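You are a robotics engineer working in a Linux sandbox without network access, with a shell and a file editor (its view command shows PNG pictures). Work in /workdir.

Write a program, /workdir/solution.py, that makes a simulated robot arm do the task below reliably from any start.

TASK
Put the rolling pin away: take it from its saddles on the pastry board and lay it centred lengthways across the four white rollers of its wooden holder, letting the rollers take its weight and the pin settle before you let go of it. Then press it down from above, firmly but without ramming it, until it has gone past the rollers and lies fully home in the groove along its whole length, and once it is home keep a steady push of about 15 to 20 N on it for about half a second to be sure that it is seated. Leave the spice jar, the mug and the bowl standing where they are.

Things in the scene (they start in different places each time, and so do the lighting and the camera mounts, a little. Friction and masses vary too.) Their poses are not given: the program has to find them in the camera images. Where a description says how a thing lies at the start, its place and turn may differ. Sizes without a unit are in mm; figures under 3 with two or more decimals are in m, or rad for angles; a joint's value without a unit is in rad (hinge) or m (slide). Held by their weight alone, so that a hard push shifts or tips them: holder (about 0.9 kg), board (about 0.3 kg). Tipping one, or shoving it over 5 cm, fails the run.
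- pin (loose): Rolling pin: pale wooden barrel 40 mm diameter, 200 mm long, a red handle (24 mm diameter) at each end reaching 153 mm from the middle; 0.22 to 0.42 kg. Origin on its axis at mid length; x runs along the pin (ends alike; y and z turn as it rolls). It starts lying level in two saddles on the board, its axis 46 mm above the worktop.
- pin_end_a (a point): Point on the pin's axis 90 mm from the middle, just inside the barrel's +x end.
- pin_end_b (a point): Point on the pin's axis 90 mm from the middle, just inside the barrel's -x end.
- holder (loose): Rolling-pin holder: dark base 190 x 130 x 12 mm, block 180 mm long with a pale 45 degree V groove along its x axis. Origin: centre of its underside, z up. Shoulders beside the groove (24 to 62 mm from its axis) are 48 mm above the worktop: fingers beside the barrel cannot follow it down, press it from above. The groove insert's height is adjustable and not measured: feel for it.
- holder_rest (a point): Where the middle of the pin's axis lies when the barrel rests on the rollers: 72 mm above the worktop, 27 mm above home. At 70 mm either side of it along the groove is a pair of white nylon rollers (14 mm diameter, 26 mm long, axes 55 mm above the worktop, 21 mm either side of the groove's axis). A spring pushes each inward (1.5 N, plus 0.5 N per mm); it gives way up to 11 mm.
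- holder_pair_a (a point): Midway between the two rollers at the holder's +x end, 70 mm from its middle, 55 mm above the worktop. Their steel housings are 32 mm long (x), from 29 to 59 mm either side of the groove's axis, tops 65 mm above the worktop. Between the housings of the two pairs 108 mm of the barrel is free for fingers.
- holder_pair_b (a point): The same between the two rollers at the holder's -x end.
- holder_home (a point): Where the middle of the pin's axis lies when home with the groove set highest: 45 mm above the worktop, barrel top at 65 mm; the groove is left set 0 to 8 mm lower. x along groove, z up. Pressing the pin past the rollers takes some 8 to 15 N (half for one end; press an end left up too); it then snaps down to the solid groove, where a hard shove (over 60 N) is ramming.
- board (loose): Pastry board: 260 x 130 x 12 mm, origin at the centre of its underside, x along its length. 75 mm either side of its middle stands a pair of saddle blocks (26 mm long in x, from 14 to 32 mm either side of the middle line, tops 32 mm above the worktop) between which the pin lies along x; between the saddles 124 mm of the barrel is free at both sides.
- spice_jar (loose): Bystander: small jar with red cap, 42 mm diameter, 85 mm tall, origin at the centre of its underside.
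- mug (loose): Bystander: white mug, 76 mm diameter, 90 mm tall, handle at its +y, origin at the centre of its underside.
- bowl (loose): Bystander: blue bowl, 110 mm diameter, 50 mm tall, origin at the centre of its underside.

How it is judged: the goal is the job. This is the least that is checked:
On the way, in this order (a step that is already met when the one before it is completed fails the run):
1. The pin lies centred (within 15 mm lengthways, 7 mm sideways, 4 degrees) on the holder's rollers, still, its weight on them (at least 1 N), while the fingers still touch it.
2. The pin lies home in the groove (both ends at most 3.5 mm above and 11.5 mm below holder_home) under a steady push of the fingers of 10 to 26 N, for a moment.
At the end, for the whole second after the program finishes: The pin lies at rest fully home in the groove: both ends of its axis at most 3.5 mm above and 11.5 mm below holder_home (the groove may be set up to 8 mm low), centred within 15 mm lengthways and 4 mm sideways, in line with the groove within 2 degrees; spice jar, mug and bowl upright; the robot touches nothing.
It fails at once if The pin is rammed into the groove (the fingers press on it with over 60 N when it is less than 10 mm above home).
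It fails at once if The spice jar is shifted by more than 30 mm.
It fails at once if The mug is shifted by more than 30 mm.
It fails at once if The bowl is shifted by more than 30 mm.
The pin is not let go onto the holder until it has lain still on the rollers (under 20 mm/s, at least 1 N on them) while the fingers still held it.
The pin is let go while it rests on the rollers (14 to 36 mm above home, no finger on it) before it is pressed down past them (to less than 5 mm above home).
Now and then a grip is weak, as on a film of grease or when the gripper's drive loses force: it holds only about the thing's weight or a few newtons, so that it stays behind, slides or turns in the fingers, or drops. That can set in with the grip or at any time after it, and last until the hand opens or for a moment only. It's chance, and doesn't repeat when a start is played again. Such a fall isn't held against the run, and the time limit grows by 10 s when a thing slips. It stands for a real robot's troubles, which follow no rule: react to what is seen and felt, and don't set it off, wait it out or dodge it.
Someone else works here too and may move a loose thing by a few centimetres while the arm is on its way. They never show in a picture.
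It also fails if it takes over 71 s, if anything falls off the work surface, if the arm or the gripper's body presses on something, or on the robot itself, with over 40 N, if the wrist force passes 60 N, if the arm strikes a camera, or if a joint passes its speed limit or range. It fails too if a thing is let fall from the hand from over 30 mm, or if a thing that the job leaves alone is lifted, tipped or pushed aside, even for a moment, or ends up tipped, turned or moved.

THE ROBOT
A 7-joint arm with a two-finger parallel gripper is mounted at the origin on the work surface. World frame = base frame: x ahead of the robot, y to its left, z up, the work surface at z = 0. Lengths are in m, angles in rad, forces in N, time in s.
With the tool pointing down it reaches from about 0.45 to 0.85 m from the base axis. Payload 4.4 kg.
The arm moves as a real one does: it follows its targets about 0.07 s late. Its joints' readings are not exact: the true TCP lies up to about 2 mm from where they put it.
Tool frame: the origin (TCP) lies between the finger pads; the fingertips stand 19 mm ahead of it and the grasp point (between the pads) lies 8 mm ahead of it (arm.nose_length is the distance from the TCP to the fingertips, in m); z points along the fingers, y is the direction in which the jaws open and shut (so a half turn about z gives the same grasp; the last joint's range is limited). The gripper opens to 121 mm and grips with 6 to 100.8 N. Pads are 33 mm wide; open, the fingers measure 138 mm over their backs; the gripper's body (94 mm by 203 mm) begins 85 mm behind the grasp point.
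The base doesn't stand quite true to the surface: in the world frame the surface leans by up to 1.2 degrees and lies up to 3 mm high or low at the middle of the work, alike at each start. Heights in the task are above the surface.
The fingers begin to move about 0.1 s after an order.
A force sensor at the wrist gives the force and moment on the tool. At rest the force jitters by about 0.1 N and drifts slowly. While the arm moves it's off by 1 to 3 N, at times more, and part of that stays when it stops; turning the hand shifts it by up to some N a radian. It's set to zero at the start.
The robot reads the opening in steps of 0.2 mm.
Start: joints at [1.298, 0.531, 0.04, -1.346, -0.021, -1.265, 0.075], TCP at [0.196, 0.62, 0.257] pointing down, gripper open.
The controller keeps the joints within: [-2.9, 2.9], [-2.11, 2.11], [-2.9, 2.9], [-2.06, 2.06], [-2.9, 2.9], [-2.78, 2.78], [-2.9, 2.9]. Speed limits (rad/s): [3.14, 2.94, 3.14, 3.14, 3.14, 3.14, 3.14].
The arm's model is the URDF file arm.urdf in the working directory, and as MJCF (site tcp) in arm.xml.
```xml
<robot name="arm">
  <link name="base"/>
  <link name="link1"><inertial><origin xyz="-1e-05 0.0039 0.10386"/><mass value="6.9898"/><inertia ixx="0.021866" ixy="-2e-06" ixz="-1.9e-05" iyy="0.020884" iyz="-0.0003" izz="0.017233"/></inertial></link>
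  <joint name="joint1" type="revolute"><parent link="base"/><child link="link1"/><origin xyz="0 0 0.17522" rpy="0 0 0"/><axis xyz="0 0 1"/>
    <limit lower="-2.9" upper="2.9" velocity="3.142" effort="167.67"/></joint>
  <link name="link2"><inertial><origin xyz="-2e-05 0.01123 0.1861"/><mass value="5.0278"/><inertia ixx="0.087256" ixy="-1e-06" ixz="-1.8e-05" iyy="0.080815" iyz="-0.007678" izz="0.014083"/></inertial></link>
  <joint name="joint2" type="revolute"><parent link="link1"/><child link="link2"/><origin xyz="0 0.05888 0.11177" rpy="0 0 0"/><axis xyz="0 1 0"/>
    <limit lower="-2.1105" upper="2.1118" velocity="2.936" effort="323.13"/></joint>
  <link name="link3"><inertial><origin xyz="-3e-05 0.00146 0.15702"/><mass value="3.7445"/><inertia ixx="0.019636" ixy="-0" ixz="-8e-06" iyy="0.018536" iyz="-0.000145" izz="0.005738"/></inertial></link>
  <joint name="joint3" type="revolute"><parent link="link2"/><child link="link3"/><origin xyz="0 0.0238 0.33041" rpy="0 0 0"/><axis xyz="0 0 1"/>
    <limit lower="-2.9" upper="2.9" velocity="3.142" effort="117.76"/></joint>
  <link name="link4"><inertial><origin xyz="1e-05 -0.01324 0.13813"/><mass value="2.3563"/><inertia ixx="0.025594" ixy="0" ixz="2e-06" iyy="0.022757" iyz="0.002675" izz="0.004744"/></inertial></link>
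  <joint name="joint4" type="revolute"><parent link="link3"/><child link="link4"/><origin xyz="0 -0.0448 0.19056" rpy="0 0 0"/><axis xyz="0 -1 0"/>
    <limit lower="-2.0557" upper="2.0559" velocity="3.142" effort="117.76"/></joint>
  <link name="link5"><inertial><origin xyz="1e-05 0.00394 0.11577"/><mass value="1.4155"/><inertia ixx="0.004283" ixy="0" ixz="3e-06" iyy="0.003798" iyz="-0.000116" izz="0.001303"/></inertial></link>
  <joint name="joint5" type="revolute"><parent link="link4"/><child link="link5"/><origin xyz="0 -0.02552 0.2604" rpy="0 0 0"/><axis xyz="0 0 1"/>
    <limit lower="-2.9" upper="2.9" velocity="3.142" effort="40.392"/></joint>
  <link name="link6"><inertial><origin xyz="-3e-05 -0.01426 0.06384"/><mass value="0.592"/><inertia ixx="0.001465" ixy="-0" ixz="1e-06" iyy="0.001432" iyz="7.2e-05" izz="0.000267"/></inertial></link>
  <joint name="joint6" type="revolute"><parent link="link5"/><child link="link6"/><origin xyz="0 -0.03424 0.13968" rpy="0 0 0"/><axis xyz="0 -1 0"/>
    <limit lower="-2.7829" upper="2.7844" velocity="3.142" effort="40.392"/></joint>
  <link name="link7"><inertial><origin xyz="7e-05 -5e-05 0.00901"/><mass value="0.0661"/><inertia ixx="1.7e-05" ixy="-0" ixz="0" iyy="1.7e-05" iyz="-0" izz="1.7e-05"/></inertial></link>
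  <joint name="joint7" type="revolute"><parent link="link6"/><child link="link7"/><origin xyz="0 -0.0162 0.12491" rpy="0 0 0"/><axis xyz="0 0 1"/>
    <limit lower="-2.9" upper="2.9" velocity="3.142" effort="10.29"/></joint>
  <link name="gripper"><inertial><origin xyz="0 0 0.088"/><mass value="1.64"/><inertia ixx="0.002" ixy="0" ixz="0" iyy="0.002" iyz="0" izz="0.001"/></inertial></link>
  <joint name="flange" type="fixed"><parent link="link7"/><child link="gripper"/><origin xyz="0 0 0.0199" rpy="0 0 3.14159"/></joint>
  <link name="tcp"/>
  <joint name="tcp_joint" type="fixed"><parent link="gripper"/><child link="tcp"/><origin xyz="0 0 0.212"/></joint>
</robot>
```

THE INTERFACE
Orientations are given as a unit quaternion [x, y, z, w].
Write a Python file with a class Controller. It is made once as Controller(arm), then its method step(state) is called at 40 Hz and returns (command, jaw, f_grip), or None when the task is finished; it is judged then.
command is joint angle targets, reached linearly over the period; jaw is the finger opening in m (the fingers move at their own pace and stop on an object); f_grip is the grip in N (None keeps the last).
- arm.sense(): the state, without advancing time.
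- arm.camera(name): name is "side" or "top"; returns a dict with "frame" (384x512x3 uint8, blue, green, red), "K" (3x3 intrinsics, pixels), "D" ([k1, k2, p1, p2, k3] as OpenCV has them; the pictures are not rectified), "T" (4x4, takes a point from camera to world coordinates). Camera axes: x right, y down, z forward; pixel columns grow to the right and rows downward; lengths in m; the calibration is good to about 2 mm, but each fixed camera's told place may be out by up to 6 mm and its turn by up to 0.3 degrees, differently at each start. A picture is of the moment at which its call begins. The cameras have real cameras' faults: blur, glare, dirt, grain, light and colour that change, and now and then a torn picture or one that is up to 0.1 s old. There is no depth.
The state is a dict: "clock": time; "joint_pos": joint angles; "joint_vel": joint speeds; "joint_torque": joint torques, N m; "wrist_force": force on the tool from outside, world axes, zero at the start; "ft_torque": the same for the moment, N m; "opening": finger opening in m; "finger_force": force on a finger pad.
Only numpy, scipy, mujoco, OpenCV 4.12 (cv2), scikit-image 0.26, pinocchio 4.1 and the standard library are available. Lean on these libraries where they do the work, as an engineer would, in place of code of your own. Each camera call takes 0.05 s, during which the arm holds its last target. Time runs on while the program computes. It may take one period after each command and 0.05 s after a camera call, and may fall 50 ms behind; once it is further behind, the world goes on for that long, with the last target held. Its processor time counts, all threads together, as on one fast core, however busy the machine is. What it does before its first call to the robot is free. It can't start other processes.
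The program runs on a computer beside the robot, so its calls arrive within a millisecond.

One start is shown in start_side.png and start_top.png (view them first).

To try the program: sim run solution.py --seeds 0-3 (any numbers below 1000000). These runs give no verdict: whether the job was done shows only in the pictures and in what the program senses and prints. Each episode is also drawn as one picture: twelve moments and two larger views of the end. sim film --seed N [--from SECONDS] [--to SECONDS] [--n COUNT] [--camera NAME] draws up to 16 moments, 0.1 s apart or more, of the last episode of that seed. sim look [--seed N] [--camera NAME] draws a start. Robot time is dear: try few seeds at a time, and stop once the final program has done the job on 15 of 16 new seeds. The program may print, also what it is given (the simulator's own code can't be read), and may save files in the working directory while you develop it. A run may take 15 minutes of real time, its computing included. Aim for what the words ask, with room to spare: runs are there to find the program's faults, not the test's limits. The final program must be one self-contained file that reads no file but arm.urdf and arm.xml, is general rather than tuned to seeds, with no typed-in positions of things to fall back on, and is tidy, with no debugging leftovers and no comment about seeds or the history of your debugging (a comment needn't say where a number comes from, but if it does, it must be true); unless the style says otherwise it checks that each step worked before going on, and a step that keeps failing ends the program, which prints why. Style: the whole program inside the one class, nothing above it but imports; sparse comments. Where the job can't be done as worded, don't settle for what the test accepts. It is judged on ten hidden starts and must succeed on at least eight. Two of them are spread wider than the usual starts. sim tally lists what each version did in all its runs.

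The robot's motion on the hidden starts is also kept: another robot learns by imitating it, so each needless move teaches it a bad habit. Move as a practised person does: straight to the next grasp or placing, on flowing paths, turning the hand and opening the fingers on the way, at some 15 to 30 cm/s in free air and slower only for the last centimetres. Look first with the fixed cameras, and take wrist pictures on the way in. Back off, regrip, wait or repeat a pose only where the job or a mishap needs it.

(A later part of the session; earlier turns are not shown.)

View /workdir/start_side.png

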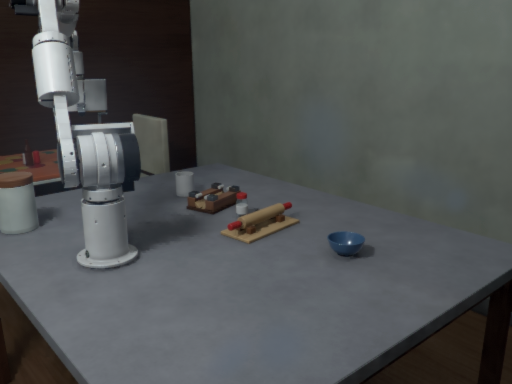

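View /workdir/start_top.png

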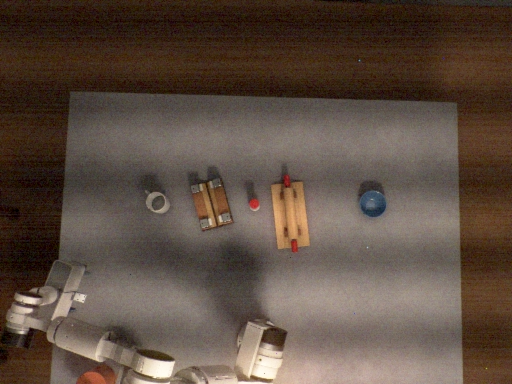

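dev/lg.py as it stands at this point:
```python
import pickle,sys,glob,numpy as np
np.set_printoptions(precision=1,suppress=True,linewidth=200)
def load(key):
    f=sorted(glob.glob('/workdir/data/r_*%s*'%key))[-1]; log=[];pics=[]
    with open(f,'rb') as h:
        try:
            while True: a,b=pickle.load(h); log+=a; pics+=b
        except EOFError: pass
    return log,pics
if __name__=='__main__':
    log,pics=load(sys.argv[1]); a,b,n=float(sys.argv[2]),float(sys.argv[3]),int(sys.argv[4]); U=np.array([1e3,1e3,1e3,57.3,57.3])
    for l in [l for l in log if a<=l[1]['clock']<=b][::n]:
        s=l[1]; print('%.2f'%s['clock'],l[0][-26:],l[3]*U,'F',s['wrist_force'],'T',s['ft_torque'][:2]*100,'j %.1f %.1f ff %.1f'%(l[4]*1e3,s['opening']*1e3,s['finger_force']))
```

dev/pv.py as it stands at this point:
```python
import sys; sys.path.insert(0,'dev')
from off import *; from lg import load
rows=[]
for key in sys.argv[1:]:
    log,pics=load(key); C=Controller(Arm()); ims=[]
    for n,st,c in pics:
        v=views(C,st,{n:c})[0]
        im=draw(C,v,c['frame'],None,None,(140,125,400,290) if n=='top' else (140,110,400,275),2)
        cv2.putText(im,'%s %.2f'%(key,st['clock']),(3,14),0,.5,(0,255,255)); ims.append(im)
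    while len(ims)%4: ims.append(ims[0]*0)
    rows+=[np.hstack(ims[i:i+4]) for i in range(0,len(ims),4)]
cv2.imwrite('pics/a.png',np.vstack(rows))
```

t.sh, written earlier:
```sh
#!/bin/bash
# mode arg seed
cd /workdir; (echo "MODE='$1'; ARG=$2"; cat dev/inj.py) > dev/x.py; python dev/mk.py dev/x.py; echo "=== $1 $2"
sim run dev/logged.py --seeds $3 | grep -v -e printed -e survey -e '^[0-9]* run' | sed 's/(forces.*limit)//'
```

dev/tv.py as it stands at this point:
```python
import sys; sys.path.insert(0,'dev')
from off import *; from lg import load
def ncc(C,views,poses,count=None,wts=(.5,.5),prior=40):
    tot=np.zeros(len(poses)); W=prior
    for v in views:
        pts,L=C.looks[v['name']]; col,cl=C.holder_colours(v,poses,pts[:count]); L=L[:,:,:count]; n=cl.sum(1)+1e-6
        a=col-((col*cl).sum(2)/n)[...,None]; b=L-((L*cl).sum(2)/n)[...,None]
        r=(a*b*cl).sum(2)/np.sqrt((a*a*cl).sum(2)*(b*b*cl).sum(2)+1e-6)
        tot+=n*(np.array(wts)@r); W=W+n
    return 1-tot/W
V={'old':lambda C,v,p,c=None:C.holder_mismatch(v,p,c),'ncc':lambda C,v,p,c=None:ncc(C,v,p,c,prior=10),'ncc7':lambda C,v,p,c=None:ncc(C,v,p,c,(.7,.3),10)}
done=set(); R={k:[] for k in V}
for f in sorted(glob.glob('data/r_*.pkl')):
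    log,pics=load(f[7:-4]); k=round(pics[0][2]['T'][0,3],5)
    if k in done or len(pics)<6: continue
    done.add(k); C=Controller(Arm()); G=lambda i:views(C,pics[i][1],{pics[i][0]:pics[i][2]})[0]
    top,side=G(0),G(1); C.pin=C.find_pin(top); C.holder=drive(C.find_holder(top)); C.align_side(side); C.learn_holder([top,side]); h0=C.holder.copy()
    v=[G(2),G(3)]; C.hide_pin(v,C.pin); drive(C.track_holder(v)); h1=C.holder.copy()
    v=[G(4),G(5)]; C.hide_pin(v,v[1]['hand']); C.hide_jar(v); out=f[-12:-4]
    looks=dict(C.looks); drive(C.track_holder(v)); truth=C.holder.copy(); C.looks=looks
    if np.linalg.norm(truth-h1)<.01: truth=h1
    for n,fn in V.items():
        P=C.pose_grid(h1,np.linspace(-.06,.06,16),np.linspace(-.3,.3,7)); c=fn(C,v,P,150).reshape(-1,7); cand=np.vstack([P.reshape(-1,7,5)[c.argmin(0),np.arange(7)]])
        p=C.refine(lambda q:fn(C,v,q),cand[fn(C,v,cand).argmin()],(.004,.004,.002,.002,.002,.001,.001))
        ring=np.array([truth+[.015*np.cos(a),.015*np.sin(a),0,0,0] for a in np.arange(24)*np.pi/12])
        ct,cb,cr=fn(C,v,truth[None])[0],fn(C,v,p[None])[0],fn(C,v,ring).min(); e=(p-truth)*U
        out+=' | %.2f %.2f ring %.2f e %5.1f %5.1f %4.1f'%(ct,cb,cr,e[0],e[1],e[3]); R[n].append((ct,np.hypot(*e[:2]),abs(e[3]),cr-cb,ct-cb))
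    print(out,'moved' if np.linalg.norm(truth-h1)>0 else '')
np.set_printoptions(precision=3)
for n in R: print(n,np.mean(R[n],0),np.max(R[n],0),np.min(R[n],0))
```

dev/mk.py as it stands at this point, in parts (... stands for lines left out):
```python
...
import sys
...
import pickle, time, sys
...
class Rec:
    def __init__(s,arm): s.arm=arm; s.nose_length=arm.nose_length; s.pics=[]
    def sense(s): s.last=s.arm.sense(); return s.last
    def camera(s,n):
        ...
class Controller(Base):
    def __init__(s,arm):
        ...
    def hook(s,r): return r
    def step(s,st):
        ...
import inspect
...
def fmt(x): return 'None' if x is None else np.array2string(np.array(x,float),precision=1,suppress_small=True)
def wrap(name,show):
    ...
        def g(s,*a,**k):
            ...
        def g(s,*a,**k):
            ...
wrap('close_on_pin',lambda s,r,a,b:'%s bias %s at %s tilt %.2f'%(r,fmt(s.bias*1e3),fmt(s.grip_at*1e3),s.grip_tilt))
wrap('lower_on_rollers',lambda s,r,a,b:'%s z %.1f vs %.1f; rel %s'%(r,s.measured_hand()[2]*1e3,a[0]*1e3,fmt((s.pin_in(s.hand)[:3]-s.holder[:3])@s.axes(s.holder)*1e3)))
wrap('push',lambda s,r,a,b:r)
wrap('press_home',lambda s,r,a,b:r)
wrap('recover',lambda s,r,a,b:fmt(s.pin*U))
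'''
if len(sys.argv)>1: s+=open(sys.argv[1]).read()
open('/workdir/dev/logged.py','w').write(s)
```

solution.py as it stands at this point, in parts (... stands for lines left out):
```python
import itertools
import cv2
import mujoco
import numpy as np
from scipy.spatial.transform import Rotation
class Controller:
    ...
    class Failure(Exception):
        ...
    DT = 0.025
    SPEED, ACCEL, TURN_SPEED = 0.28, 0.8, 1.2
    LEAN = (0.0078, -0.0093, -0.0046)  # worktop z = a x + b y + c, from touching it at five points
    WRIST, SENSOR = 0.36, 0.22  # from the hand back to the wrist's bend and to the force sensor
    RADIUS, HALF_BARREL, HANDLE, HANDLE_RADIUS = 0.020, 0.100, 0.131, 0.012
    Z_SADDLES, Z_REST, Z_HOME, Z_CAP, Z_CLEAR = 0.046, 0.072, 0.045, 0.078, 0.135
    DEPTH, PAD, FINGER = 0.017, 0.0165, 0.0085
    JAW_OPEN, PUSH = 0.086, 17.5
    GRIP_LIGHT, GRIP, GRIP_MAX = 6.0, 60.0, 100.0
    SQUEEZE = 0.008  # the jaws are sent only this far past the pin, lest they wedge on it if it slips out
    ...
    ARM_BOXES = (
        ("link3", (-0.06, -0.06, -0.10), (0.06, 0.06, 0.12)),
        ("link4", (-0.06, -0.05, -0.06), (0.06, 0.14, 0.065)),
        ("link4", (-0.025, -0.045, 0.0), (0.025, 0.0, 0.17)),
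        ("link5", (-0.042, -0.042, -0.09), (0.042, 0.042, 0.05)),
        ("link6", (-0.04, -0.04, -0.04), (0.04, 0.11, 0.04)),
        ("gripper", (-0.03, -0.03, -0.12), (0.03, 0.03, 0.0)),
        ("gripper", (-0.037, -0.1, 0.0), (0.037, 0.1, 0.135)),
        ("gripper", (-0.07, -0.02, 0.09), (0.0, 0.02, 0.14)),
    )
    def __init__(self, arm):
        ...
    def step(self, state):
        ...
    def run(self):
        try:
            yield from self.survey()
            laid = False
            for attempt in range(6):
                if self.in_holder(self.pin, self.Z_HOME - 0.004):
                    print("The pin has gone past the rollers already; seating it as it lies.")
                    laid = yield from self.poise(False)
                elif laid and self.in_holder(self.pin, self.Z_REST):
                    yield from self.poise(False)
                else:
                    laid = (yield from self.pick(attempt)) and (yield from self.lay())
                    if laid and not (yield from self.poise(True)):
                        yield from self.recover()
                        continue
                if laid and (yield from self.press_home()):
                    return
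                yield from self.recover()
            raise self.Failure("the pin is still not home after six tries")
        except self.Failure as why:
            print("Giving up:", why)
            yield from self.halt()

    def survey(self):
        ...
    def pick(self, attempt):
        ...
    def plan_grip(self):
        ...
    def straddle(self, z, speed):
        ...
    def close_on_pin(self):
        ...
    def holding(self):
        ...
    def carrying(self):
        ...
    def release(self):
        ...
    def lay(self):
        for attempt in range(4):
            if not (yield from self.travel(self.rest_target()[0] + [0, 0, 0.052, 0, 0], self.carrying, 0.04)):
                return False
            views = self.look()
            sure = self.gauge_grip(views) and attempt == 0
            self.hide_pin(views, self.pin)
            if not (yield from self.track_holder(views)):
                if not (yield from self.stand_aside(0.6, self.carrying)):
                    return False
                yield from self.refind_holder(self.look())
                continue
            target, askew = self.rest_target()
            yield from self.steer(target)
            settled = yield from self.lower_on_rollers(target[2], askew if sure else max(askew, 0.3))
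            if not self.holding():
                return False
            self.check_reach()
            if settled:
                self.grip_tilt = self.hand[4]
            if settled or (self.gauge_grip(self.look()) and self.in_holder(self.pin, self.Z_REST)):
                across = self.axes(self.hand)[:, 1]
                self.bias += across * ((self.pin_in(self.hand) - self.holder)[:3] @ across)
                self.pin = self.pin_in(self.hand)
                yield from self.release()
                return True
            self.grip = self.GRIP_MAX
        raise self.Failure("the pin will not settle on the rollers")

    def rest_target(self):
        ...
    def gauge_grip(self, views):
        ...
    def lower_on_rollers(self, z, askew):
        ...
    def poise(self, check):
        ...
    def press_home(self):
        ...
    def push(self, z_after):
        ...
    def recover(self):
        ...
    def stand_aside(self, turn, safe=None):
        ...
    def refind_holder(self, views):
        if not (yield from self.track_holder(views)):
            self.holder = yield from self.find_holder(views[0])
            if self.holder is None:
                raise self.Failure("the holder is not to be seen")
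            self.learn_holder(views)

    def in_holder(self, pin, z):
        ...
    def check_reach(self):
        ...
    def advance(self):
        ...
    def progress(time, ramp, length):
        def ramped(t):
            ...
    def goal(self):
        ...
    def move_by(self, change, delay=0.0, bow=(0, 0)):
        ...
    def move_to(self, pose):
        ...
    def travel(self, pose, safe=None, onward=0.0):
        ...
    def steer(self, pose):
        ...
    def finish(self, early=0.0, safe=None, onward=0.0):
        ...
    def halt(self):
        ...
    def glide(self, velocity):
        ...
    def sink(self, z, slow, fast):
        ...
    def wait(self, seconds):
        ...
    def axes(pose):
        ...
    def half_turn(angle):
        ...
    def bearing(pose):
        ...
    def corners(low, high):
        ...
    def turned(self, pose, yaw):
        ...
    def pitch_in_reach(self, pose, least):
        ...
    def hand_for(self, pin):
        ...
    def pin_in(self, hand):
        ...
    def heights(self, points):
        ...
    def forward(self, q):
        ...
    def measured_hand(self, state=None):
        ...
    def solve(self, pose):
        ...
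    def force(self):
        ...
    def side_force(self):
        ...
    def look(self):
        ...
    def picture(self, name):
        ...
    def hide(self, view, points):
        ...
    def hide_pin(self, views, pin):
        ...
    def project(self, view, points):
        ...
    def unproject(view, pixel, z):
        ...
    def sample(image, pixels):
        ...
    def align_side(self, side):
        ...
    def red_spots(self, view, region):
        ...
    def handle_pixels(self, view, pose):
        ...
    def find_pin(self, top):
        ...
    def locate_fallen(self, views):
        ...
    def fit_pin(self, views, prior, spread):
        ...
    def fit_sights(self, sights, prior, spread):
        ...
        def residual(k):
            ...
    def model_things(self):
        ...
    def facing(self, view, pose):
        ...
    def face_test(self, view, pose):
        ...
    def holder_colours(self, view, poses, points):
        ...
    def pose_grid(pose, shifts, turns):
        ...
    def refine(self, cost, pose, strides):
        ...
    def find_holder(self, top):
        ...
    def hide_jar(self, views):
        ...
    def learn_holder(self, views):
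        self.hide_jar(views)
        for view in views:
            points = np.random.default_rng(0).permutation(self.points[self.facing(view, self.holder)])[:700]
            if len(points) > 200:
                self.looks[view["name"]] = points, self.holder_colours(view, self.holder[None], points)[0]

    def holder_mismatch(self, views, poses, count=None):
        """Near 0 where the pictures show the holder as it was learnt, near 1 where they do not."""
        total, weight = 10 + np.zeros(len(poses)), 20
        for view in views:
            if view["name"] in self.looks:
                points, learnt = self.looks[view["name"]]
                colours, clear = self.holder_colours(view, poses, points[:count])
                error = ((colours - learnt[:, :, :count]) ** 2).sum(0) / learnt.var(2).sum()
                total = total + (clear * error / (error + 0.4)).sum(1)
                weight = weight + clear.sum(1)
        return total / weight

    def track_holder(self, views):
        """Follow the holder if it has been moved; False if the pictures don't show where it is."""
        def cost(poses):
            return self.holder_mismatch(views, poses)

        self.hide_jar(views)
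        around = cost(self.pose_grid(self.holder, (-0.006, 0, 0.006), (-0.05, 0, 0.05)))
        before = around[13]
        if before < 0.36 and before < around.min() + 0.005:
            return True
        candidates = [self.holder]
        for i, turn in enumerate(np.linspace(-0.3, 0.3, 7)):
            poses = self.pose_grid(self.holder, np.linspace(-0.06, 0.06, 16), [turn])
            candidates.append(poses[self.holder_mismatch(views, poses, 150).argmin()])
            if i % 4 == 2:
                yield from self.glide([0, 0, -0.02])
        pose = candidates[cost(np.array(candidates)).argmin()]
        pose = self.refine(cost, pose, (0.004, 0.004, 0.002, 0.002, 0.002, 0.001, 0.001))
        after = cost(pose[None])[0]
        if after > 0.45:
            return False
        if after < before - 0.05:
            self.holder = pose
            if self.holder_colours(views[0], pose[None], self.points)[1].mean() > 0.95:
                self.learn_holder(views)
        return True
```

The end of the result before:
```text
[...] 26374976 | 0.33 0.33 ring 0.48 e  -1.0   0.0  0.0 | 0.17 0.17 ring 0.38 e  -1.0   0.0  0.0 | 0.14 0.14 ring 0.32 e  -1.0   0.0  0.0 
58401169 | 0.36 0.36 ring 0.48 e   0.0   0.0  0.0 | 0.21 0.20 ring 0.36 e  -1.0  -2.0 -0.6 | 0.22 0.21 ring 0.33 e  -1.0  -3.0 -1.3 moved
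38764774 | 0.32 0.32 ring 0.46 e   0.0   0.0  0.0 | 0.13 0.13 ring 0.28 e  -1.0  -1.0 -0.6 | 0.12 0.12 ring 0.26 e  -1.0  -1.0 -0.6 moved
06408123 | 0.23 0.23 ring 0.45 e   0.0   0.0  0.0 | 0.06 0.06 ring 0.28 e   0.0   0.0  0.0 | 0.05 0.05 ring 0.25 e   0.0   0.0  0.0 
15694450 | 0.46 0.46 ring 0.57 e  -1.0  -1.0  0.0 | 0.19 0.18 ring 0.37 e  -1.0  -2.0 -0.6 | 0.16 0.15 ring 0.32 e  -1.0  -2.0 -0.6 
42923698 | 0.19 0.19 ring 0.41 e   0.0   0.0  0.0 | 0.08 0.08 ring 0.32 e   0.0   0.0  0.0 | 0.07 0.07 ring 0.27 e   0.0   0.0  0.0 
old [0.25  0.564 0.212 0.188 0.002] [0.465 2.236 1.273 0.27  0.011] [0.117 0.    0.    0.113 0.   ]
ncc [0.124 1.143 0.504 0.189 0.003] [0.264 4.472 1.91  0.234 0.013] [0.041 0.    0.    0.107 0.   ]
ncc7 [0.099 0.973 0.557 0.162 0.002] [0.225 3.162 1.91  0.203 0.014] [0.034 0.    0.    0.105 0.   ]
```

```bash
cd /workdir; python - <<'E'
s=open('solution.py').read()
def rep(a,b):
    global s
    assert s.count(a)==1,a
    s=s.replace(a,b)
a=s.index("    def holder_mismatch"); b=s.index("    def track_holder")
s=s[:a]+'''    def holder_mismatch(self, views, poses, count=None):
        """One less the correlation between the holder as learnt and the pictures, for each pose."""
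        total, weight = np.zeros(len(poses)), 10
        for view in views:
            if view["name"] in self.looks:
                points, learnt = self.looks[view["name"]]
                colours, clear = self.holder_colours(view, poses, points[:count])
                n = clear.sum(1) + 1e-6
                a, b = ((c - ((c * clear).sum(2) / n)[..., None]) * clear for c in (colours, learnt[:, :, :count]))
                correlation = (a * b).sum(2) / np.sqrt((a * a).sum(2) * (b * b).sum(2) + 1e-6)
                total, weight = total + n * ((0.7, 0.3) @ correlation), weight + n
        return 1 - total / weight

'''+s[b:]
rep("if before < 0.36 and before < around.min() + 0.005:","if before < 0.3 and before < around.min() + 0.008:")
rep("if after > 0.45:","if after > 0.42:")
rep("if after < before - 0.05:","if after < before - 0.035:")
rep("""            if not (yield from self.track_holder(views)):
                if not (yield from self.stand_aside""","""            if not (yield from self.track_holder(views)) and attempt == 0:
                if not (yield from self.stand_aside""")
open('solution.py','w').write(s)
s=open('dev/tv.py').read()
a=s.index("    for n,fn in V.items()")
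s=s[:a]+'''    E=[]
    for i in range(12):
        d=rng.uniform(.012,.045); a=rng.uniform(0,7); C.looks=dict(looks); C.holder=truth+[d*np.cos(a),d*np.sin(a),0,rng.uniform(-.15,.15)*(i%2),0]
        t0=time.process_time(); ok=drive(C.track_holder(v)); e=(C.holder-truth)*U; E.append((np.hypot(*e[:2]),abs(e[3]),not ok,(time.process_time()-t0)*1e3))
    print(out,np.max(E,0))
'''
open('dev/tv2.py','w').write("import numpy as np; rng=np.random.default_rng(1)\n"+s)
E
OMP_NUM_THREADS=1 python dev/tv2.py
```

```text
38009887 [ 1.6  0.7  0.  45.7]
92351504 [ 2.4  0.7  0.  53. ]
20139264 [ 0.5  0.2  0.  56.5]
37428216 [ 2.   1.3  0.  51.2]
39303198 [ 0.9  0.8  0.  57.8]
71846594 [ 2.   0.5  0.  54.7]
27756266 [ 0.9  0.3  0.  55.1]
22482812 [ 1.1  0.6  0.  53.9]
06145813 [ 1.3  0.3  0.  60.7]
93802815 [ 2.   0.6  0.  52.7]
10257937 [ 1.2  0.6  0.  60.5]
79585866 [ 0.9  1.9  0.  59.1]
25968263 [ 1.   0.6  0.  61.5]
75732501 [ 1.7  0.8  0.  56. ]
85385570 [ 1.2  0.8  0.  49.6]
99397620 [ 1.5  0.5  0.  53.7]
67200534 [ 0.9  0.9  0.  63.1]
81761805 [ 0.9  0.6  0.  58. ]
26374976 [ 1.8  0.4  0.  54.5]
58401169 [ 1.2  0.3  0.  61.6]
38764774 [ 0.7  0.6  0.  60.5]
06408123 [ 0.7  0.2  0.  56.6]
15694450 [ 2.7  0.7  0.  61.7]
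42923698 [ 0.8  0.4  0.  61.5]
```

```bash
cd /workdir; python - <<'E'
s=open('solution.py').read()
def rep(a,b):
    global s
    assert s.count(a)==1,a
    s=s.replace(a,b)
a=s.index("                if self.in_holder(self.pin, self.Z_HOME - 0.004):"); b=s.index("                yield from self.recover()\n            raise")
s=s[:a]+'''                sunk = self.in_holder(self.pin, self.Z_HOME - 0.004)
                if sunk:
                    print("The pin has gone past the rollers already; seating it as it lies.")
                if sunk or (laid and self.in_holder(self.pin, self.Z_REST)):
                    ready = yield from self.poise(check=False)
                else:
                    laid = (yield from self.pick(attempt)) and (yield from self.lay())
                    ready = laid and (yield from self.poise(check=True))
                if ready and (yield from self.press_home()):
                    return
'''+s[b:]
open('solution.py','w').write(s)
open('dev/inj.py','a').write('''
if MODE=='end':
    _ps=Controller.push
    def push(s,z):
        if not hasattr(s,'e'):
            s.e=1; s.move_by(np.r_[.08*s.axes(s.hand)[:,0],0,0]); yield from s.finish()
        r=yield from _ps(s,z); return r
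    Controller.push=push
''')
E
dev/t.sh end 0 106; dev/t.sh mid 0.17 104; dev/t.sh mid 0.012 107;  dev/t.sh mid 0.42 102
python - <<'E'
import sys; sys.path.insert(0,'/workdir/dev')
from lg import *
log,_=load('705642923698'); t=np.array([l[1]['clock'] for l in log]); p=np.array([l[3][:3] for l in log]); v=np.linalg.norm(np.diff(p,axis=0),axis=1)/np.diff(t)
print(' '.join('%.1f:%d'%(t[i],v[i]*1e3) for i in range(0,len(v),3)))
E
```

```text
=== end 0
seed 106: ran (15.9 s)
  peaks : {'wrist_N': 17.89, 'joint_speed': 0.19}
    /workdir/data/r_1799222820240447554.pkl
    3.55 fit_pin [ 0.2  0.   0.1  0.1 -0. ]
    3.55 track_holder True [0. 0. 0. 0. 0.] [0.052 0.052]
    5.30 close_on_pin True bias [0.4 4.4 0. ] at [0. 0. 0.] tilt 0.00
    7.47 fit_pin [0.6 0.6 1.3 0.  0.5]
    7.47 track_holder True [0. 0. 0. 0. 0.] [0.16 0.16]
    9.45 lower_on_rollers True z 71.6 vs 72.0; rel [ 0.  0. 72.]
    10.22 fit_pin [ 0.6 -1.3  0.5  0.8  0. ]
    14.50 push 0.046214894259103995
    14.50 fit_pin None
    14.50 press_home True
seed 106 drawn, picture: /workdir/pics/film_50_106.png
=== mid 0.17
seed 104: ran (9.8 s)
  peaks : {'wrist_N': 4.43, 'joint_speed': 0.19}
    /workdir/data/r_1799222838114745809.pkl
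    2.48 fit_pin [ 0.7 -0.1  0.1 -0.  -0. ]
    2.48 track_holder True [0. 0. 0. 0. 0.] [0.009 0.009]
    4.22 close_on_pin True bias [-0.2 -1.3  0. ] at [0. 0. 0.] tilt 0.00
    5.42 INJECT mid
    6.17 fit_pin None
    8.15 fit_pin [ 3.2  0.3 -4.6  0.  -2.1]
    8.40 fit_pin [ 3.1  0.3 -4.2  0.  -2. ]
    8.40 track_holder True [0. 0. 0. 0. 0.] [0.026 0.026]
    8.40 recover [528.4   7.9  23.5  -2.4  -2. ]
    Giving up: there is no room for the fingers beside the pin
seed 104 drawn, picture: /workdir/pics/film_51_104.png
=== mid 0.012
seed 107: ran (24.82 s)
  peaks : {'wrist_N': 17.81, 'joint_speed': 0.38}
    /workdir/data/r_1799222849624712812.pkl
    2.62 fit_pin [ 0.9 -0.2 -0.  -0.2  0. ]
    2.62 track_holder True [0. 0. 0. 0. 0.] [0.011 0.011]
    4.38 close_on_pin True bias [ 1. 10.  0.] at [0. 0. 0.] tilt 0.00
    5.00 INJECT mid
    5.75 fit_pin None
    7.70 fit_pin [ -3.5  -8.  -32.8  -4.1 -14.4]
    7.95 fit_pin [  0.1   0.5 -24.9  -0.3 -14.2]
    8.20 fit_pin [ -3.2  -8.1 -32.9  -4.2 -14.4]
    8.45 fit_pin [ 3.  -1.7  2.3 -0.2  1.3]
    8.70 fit_pin [ 2.9 -1.7  2.3 -0.2  1.3]
    8.70 track_holder True [0. 0. 0. 0. 0.] [0.009 0.009]
    8.70 recover [480.3 -86.1  22.3  -8.    0. ]
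    11.15 fit_pin [ 0.  -2.3  0.3  0.8  0.2]
    11.15 track_holder True [0. 0. 0. 0. 0.] [0.017 0.017]
    15.18 close_on_pin True bias [ 1.3 11.9  0. ] at [0.  0.  0.1] tilt -0.01
    16.77 fit_pin [-1.1  0.1 -2.1 -0.1  0.4]
    16.77 track_holder True [0. 0. 0. 0. 0.] [0.057 0.057]
    18.62 lower_on_rollers True z 73.5 vs 72.1; rel [-0.  -0.3 73.5]
    19.38 fit_pin [ 0.2 -1.4  0.1 -0.5  0.6]
    23.43 push 0.037073073144670135
    23.43 fit_pin [ 2.2 -0.2  3.2 -0.1  1.6]
    23.43 press_home True
seed 107 drawn, picture: /workdir/pics/film_52_107.png
=== mid 0.42
seed 102: ran (26.3 s)
  peaks : {'wrist_N': 20.24, 'joint_speed': 0.36}; upsets: ['holder was moved 26 mm at 6.1 s']
    /workdir/data/r_1799222878086870949.pkl
    2.33 fit_pin [ 0.2  0.1  0.3 -0.   0. ]
    2.33 track_holder True [0. 0. 0. 0. 0.] [0.024 0.024]
    4.10 close_on_pin True bias [ 1.8 -4.1  0. ] at [0. 0. 0.] tilt 0.00
    6.20 INJECT mid
    6.95 fit_pin None
    8.95 fit_pin [ 3.8 -2.9  1.  -0.2  0.5]
    9.20 fit_pin [ 3.7 -2.9 -2.1 -0.5  0.9]
    9.35 track_holder True [-24.   7.   0.   0.   0.] [0.604 0.007]
    9.35 recover [ 563.2 -185.8   20.    -7.1    0. ]
    11.43 fit_pin [ 0.  -0.7  0.4  0.1  0.1]
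    11.43 track_holder True [0. 0. 0. 0. 0.] [0.081 0.081]
    15.47 close_on_pin True bias [ 1.8 -4.1  0. ] at [131.   0.   0.] tilt 0.00
    16.73 fit_pin [-0.8  2.2 -3.3 -0.  15.4]
    16.73 track_holder True [0. 0. 0. 0. 0.] [0.135 0.135]
    19.00 lower_on_rollers False z 44.7 vs 37.0; rel [ 0.   0.  79.5]
    19.00 fit_pin [-0.1 -1.5 -0.   0.   0.1]
    21.15 fit_pin None
    24.90 push 0.03941608579091327
    24.90 fit_pin [ 1.9 -0.7  2.6 -0.5  1.3]
    24.90 press_home True
seed 102 drawn, picture: /workdir/pics/film_53_102.png
0.0:0 0.2:3 0.2:11 0.3:49 0.4:96 0.5:163 0.6:219 0.6:262 0.7:284 0.8:286 0.8:282 0.9:279 1.0:280 1.1:278 1.1:277 1.2:278 1.3:279 1.4:278 1.4:280 1.5:276 1.6:278 1.7:277 1.8:278 1.8:280 1.9:280 2.0:281 2.0:281 2.1:278 2.2:277 2.3:255 2.4:223 2.4:178 2.5:175 2.6:148 2.8:13 2.8:55 2.9:115 3.0:138 3.0:133 3.1:113 3.2:87 3.3:64 3.4:43 3.4:23 3.5:6 3.6:0 3.6:2 3.7:2 3.8:2 3.9:1 4.0:4 4.0:9 4.1:20 4.2:23 4.2:27 4.3:17 4.4:1 4.5:2 4.5:36 4.6:94 4.7:164 4.8:208 4.8:222 4.9:207 5.0:188 5.1:194 5.2:232 5.2:276 5.3:292 5.4:290 5.5:284 5.5:283 5.6:280 5.7:281 5.8:279 5.8:279 5.9:282 6.0:280 6.0:281 6.1:279 6.2:281 6.3:281 6.3:279 6.4:255 6.5:212 6.6:164 6.7:129 6.7:76 6.9:21 7.0:75 7.0:104 7.1:93 7.2:64 7.3:36 7.3:14 7.4:10 7.5:14 7.6:16 7.7:20 7.7:16 7.8:14 7.9:14 8.0:14 8.0:14 8.1:13 8.2:14 8.2:13 8.3:5 8.4:1 8.5:0 8.6:0 8.6:0 8.7:2 8.8:1 8.8:1 8.9:1 9.0:23 9.1:71 9.2:134 9.2:161 9.3:137 9.4:75 9.4:10 9.6:14 9.7:31 9.8:35 9.8:33 9.9:25 10.0:26 10.1:27 10.2:31 10.2:31 10.3:32 10.4:33 10.4:32 10.5:30 10.6:26 10.7:12 10.8:6 10.8:7 10.9:8 11.0:10 11.1:10 11.1:10 11.2:8 11.3:9 11.3:9 11.4:10 11.5:12 11.6:10 11.7:9 11.7:10 11.8:8 11.9:1 11.9:1 12.0:1 12.1:1 12.2:1 12.2:1 12.3:2 12.4:0 12.5:1 12.6:1 12.6:1 12.7:1 12.8:1 12.8:1 12.9:1 13.0:1 13.1:6 13.2:56 13.2:126 13.3:174 13.4:168 13.4:123 13.5:56
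```

```bash
cd /workdir; python dev/lg.py 820240447554 10.9 14.2 4; python dev/lg.py 878086870949 15.4 20 4;  python dev/pv.py 820240447554 838114745809 878086870949
```

View /workdir/pics/a.png

```text
10.90 ess_home/push/finish/glide [619.3 257.8 115.4 -11.7  -0. ] F [ 1.1 -1.5 -0.6] T [ -3.3 -10.1] j 0.0 0.5 ff 0.0
11.00 ess_home/push/finish/glide [631.8 254.6 114.5 -11.7  -0. ] F [ 1.6 -1.4  0.1] T [ -4.9 -14.3] j 0.0 0.5 ff 0.0
11.10 ess_home/push/finish/glide [636.2 253.4 114.4 -11.7  -0.1] F [ 0.7 -1.1  0.1] T [-6.2 -8.1] j 0.0 0.5 ff 0.0
11.20 /push/push/push/sink/glide [636.3 254.  114.9 -11.6  -0.1] F [ 0.8 -0.2  0.6] T [ 0.3 -3.4] j 0.0 0.5 ff 0.0
11.30 /push/push/push/sink/glide [636.4 255.  114.  -11.6   0. ] F [1.1 0.  0.7] T [ 0.4 -0.3] j 0.0 0.5 ff 0.0
11.40 /push/push/push/sink/glide [636.3 255.1 111.  -11.6   0. ] F [ 0.6 -0.3  0.1] T [ 0.3 -0.1] j 0.0 0.5 ff 0.0
11.50 /push/push/push/sink/glide [636.2 254.9 107.5 -11.6   0. ] F [ 0.9 -0.2  3.5] T [-8. -6.] j 0.0 0.5 ff 1.5
11.60 /push/push/push/sink/glide [636.7 254.7 104.6 -11.6   0.1] F [ 1.4 -0.7  3. ] T [ -9.3 -16.1] j 0.0 0.5 ff 1.7
11.70 /push/push/push/sink/glide [636.9 254.6 101.5 -11.6   0.1] F [ 1.6 -0.2  3.9] T [-12.7 -32.9] j 0.0 0.5 ff 1.7
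11.80 /push/push/push/sink/glide [636.7 254.5  98.3 -11.6   0.1] F [ 2.2 -0.6  3. ] T [-13.7 -40.5] j 0.0 0.5 ff 1.3
11.90 /push/push/push/sink/glide [636.4 254.5  94.9 -11.6   0. ] F [ 1.8 -0.   1.5] T [-10.3 -38.7] j 0.0 0.5 ff 0.7
12.00 /push/push/push/sink/glide [635.8 254.7  91.6 -11.6  -0. ] F [ 0.5 -0.1  1. ] T [ -4.7 -15.7] j 0.0 0.5 ff 0.3
12.10 /push/push/push/sink/glide [635.3 254.8  88.3 -11.6  -0.1] F [-0.1 -0.6  0.2] T [-0.8  1.8] j 0.0 0.5 ff 0.0
12.20 _home/push/push/push/glide [635.4 254.8  85.6 -11.6  -0.1] F [0.1 0.2 0.3] T [-0.6  1.1] j 0.0 0.5 ff 0.1
12.30 _home/push/push/push/glide [635.6 254.7  84.7 -11.6  -0.1] F [-0.7  0.   2.2] T [ 3.1 29.6] j 0.0 0.5 ff 1.1
12.40 _home/push/push/push/glide [635.7 254.8  84.4 -11.6  -0. ] F [-2.   0.   5.4] T [ 2.3 63.2] j 0.0 0.5 ff 2.4
12.50 _home/push/push/push/glide [635.8 254.9  84.1 -11.6  -0. ] F [-2.8  0.   7.5] T [ 2.2 81.9] j 0.0 0.5 ff 3.4
12.60 _home/push/push/push/glide [635.8 254.8  83.9 -11.6  -0. ] F [-3.1  0.   9.1] T [ 2.7 93.5] j 0.0 0.5 ff 4.2
12.70 _home/push/push/push/glide [635.9 254.8  83.8 -11.6  -0. ] F [-3.4 -0.2 10.9] T [  2.1 101.8] j 0.0 0.5 ff 4.9
12.80 _home/push/push/push/glide [636.  254.9  83.7 -11.6  -0. ] F [-3.4  0.2 12.1] T [  3. 106.] j 0.0 0.5 ff 5.5
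12.90 _home/push/push/push/glide [636.  254.9  83.6 -11.6   0. ] F [-3.8 -0.  13.4] T [  4.8 112.2] j 0.0 0.5 ff 6.0
13.00 _home/push/push/push/glide [636.  254.9  83.5 -11.6   0. ] F [-3.7  0.1 14.1] T [  4.6 111.9] j 0.0 0.5 ff 6.4
13.10 _home/push/push/push/glide [636.  254.9  83.5 -11.6   0. ] F [-3.7  0.  14.8] T [  6.5 114.9] j 0.0 0.5 ff 6.9
13.20 _home/push/push/push/glide [636.1 254.9  83.4 -11.6   0. ] F [-3.6  0.2 15.6] T [  8.5 117.1] j 0.0 0.5 ff 7.2
13.30 _home/push/push/push/glide [636.1 254.9  83.4 -11.6   0. ] F [-3.7  0.1 15.9] T [  9.1 118.7] j 0.0 0.5 ff 7.5
13.40 _home/push/push/push/glide [636.1 254.9  83.4 -11.6   0. ] F [-3.5  0.5 16.3] T [  8.6 116. ] j 0.0 0.5 ff 7.5
13.50 _home/push/push/push/glide [636.1 254.9  83.3 -11.6   0. ] F [-3.6  0.2 17.2] T [ 11.1 117.4] j 0.0 0.5 ff 7.8
13.60 _home/push/push/push/glide [636.1 254.9  83.3 -11.6   0. ] F [-3.6  0.5 16.8] T [ 11.5 112.8] j 0.0 0.5 ff 7.8
13.70 _home/push/push/push/glide [636.1 254.9  83.3 -11.6   0. ] F [-3.4  0.7 17.3] T [ 13.2 114.6] j 0.0 0.5 ff 8.0
13.80 _home/push/push/push/glide [636.1 254.9  83.3 -11.6   0. ] F [-3.3  0.4 17.4] T [ 14.3 113.3] j 0.0 0.5 ff 8.2
13.90 ush/push/push/finish/glide [636.1 254.8  83.2 -11.6   0. ] F [-3.4  0.7 17.7] T [ 15.3 111.4] j 0.0 0.5 ff 8.2
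14.00 ush/push/push/finish/glide [636.1 254.9  83.3 -11.6   0. ] F [-4.1  0.2 16.9] T [  9.4 120.2] j 0.0 0.5 ff 7.9
14.10 ush/push/push/finish/glide [635.9 254.8  84.5 -11.6   0. ] F [ 1.   0.3 -0.2] T [ 7.9 -9. ] j 0.0 0.5 ff 0.3
14.20 ush/push/push/finish/glide [634.6 254.   92.7 -11.6  -0.2] F [-1.1 -1.3 -1.7] T [-3.1  3.4] j 0.0 0.5 ff 0.0
15.40 _on_pin/close_on_pin/glide [ 695.  -206.1   19.8   -7.1   -0. ] F [ 0.  -0.1  0.1] T [-1.1 -0.3] j 17.5 25.7 ff 0.0
15.50 lay/travel/finish/glide [ 695.  -206.1   19.8   -7.1   -0. ] F [-0.2  0.2  0.1] T [0.  1.7] j 16.0 23.0 ff 99.9
15.60 lay/travel/finish/glide [ 695.  -206.    19.9   -7.1    0. ] F [-0.3 -0.  -1.2] T [-1.   5.6] j 16.0 23.0 ff 99.9
15.70 lay/travel/finish/glide [ 694.3 -205.9   22.3   -7.1   -0.1] F [ 0.   1.  -3.1] T [-2.2 -8.9] j 16.0 23.0 ff 92.5
15.80 lay/travel/finish/glide [ 693.4 -205.5   32.1   -7.1   -0.2] F [ 0.1  0.3 -3.7] T [0.5 2.2] j 16.0 23.0 ff 92.1
15.90 lay/travel/finish/glide [ 694.  -205.8   50.8   -7.1   -0.1] F [ 0.8 -0.2 -1.3] T [ 0.4 -1.1] j 16.0 23.0 ff 92.1
16.00 lay/travel/finish/glide [ 695.  -206.    75.    -7.1    0. ] F [ 1.   0.3 -1.8] T [ -3.8 -33.7] j 16.0 23.0 ff 100.0
16.10 lay/travel/finish/glide [ 694.9 -206.9   99.7   -6.9    0.2] F [ 0.3 -0.6 -2.1] T [  7.  -38.9] j 16.0 23.0 ff 100.0
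16.20 lay/travel/finish/glide [ 691.6 -211.8  119.6   -6.     0.3] F [ 0.2  1.1 -1.2] T [ 14.4 -41.5] j 16.0 23.0 ff 100.0
16.30 lay/travel/finish/glide [ 683.9 -223.6  132.4   -4.4    0.4] F [ 0.1  1.  -0.3] T [  9.9 -42. ] j 16.0 23.0 ff 100.0
16.40 lay/travel/finish/glide [ 671.4 -240.3  137.4   -2.4    0.3] F [ 1.6  0.8 -0.8] T [  2.3 -27.7] j 16.0 23.0 ff 100.0
16.50 lay/travel/finish/glide [ 658.4 -258.1  136.7   -0.4    0.2] F [ 0.3 -0.8 -1.3] T [ -9.8 -21.3] j 16.0 23.0 ff 100.0
16.60 lay/travel/finish/glide [ 648.9 -272.2  129.8    1.     0.2] F [-0.5 -0.5 -0.6] T [-17.9 -24.5] j 16.0 23.0 ff 100.0
16.70 lay/travel/finish/glide [ 643.2 -278.8  121.1    1.8    0.1] F [-1.2 -0.8 -3. ] T [-13.9 -21.3] j 16.0 23.0 ff 100.0
16.90 lay/steer/finish/glide [ 642.8 -278.6  115.     2.2    0. ] F [ 0.1 -0.1 -2.3] T [ -1.6 -37.3] j 16.0 23.0 ff 100.0
17.00 lay/steer/finish/glide [ 643.  -277.1  114.6    2.2   -0.4] F [-0.4  0.3 -3.6] T [  8.9 -37.1] j 16.0 23.0 ff 100.0
17.10 lay/steer/finish/glide [ 642.3 -277.3  115.8    2.2   -2.3] F [-0.5  0.3 -2.8] T [  2.1 -37.8] j 16.0 23.0 ff 100.0
17.20 lay/steer/finish/glide [ 641.5 -278.7  116.5    2.2   -6. ] F [ 0.2 -0.3 -2.2] T [  1.3 -53.1] j 16.0 23.0 ff 100.0
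17.30 ower_on_rollers/sink/glide [ 640.8 -279.6  115.2    2.2  -10.2] F [ 0.9  0.1 -1.6] T [  0.5 -72.4] j 16.0 23.0 ff 100.0
17.40 ower_on_rollers/sink/glide [ 640.6 -279.4  111.9    2.3  -13.6] F [ 1.1  0.6 -1.8] T [  3.5 -84.7] j 16.0 23.0 ff 100.0
17.50 ower_on_rollers/sink/glide [ 640.5 -279.   104.7    2.4  -15.1] F [ 0.3 -0.3 -2.8] T [  0.3 -92.7] j 16.0 23.0 ff 100.0
17.60 ower_on_rollers/sink/glide [ 639.6 -278.7   96.7    2.4  -15.4] F [ 0.   0.3 -3.1] T [  7.4 -95.2] j 16.0 23.0 ff 100.0
17.70 ower_on_rollers/sink/glide [ 639.4 -280.1   89.8    2.3  -15.3] F [ 0.4  0.  -2.5] T [  1.4 -89.3] j 16.0 23.0 ff 100.0
17.80 ower_on_rollers/sink/glide [ 639.2 -280.8   81.4    2.2  -15.3] F [ 0.2  0.6 -1. ] T [  3.  -90.9] j 16.0 23.0 ff 100.0
17.90 ower_on_rollers/sink/glide [ 639.  -280.7   71.8    2.2  -15.3] F [ 0.7 -0.3 -2.3] T [  3.5 -92.5] j 16.0 23.0 ff 100.0
18.00 ower_on_rollers/sink/glide [ 638.7 -280.3   62.7    2.2  -15.4] F [1.1 0.  1.7] T [  8.5 -39.5] j 16.0 23.0 ff 100.0
18.10 ower_on_rollers/sink/glide [ 638.7 -280.5   56.     2.2  -15.4] F [-0.5  1.3  0.6] T [ 12.1 -56.7] j 16.0 23.0 ff 100.0
18.20 ower_on_rollers/sink/glide [ 638.7 -280.4   52.     2.2  -15.4] F [-0.4  0.6 -0.8] T [ 10.3 -69.2] j 16.0 23.0 ff 100.0
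18.30 ower_on_rollers/sink/glide [ 638.8 -280.4   50.2    2.2  -15.4] F [-0.   0.8 -0.1] T [  9.6 -59.2] j 16.0 23.0 ff 100.0
18.40 ower_on_rollers/sink/glide [ 638.8 -280.6   48.9    2.2  -15.4] F [-0.2  0.3  0.8] T [  7.6 -39.1] j 16.0 23.0 ff 100.0
18.50 ers/lower_on_rollers/glide [ 638.8 -280.6   47.2    2.2  -15.4] F [1.  0.4 1.9] T [  5.9 -14.2] j 16.0 23.0 ff 100.0
18.60 ers/lower_on_rollers/glide [ 638.6 -280.6   45.7    2.2  -15.4] F [0.4 0.1 2.8] T [8.  7.5] j 16.0 23.0 ff 100.0
18.70 ers/lower_on_rollers/glide [ 638.6 -280.4   45.2    2.2  -15.4] F [-0.   0.5  2.7] T [ 5.9 12.1] j 16.0 23.0 ff 100.0
18.80 ers/lower_on_rollers/glide [ 638.6 -280.5   45.1    2.2  -15.4] F [0.1 0.4 2.5] T [ 5.5 16.3] j 16.0 23.0 ff 100.0
18.90 ers/lower_on_rollers/glide [ 638.6 -280.5   44.9    2.2  -15.4] F [-0.1  0.6  2.3] T [ 6.  18.3] j 16.0 23.0 ff 100.0
19.00 lay/release [ 638.7 -280.5   44.7    2.2  -15.4] F [0.  0.4 2.8] T [ 4.8 18.4] j 38.0 23.0 ff 100.0
19.20 lay/release [ 638.7 -280.4   44.5    2.2  -15.4] F [0.4 0.2 2. ] T [ 2.6 10. ] j 38.0 23.0 ff 100.0
19.30 poise/finish/glide [ 639.  -280.2   44.3    2.2  -15.3] F [-0.   0.1  0.1] T [  1.6 -44.8] j 38.0 32.9 ff 0.0
19.40 poise/finish/glide [ 638.9 -280.3   44.2    2.2  -15.4] F [ 0.1  0.  -0.2] T [  1.7 -43.8] j 38.0 37.3 ff 0.0
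19.50 poise/finish/glide [ 638.1 -279.9   46.9    2.3  -15.5] F [ 0.4  0.6 -1.2] T [  2.7 -47. ] j 38.0 38.0 ff 0.0
19.60 poise/finish/glide [ 637.7 -279.9   58.1    2.3  -15.6] F [ 0.9  1.2 -0.3] T [  2.5 -47.2] j 38.0 38.0 ff 0.0
19.70 poise/finish/glide [ 638.3 -280.5   77.5    2.2  -15.5] F [-0.3  1.3 -0.2] T [  2.2 -45.8] j 38.0 38.0 ff 0.0
19.80 poise/finish/glide [ 639.  -281.1   99.3    2.2  -15.3] F [-0.8 -0.2  0.8] T [  1.9 -41.2] j 38.0 38.0 ff 0.0
19.90 poise/finish/glide [ 639.3 -281.6  116.9    2.1  -15.2] F [ 0.5 -0.1  1.1] T [  0.  -38.6] j 38.0 38.0 ff 0.0
20.00 poise/travel/finish/glide [ 639.5 -281.3  125.7    2.2  -15.2] F [0.5 0.2 1.3] T [  1.2 -40.5] j 0.0 38.0 ff 0.0
```

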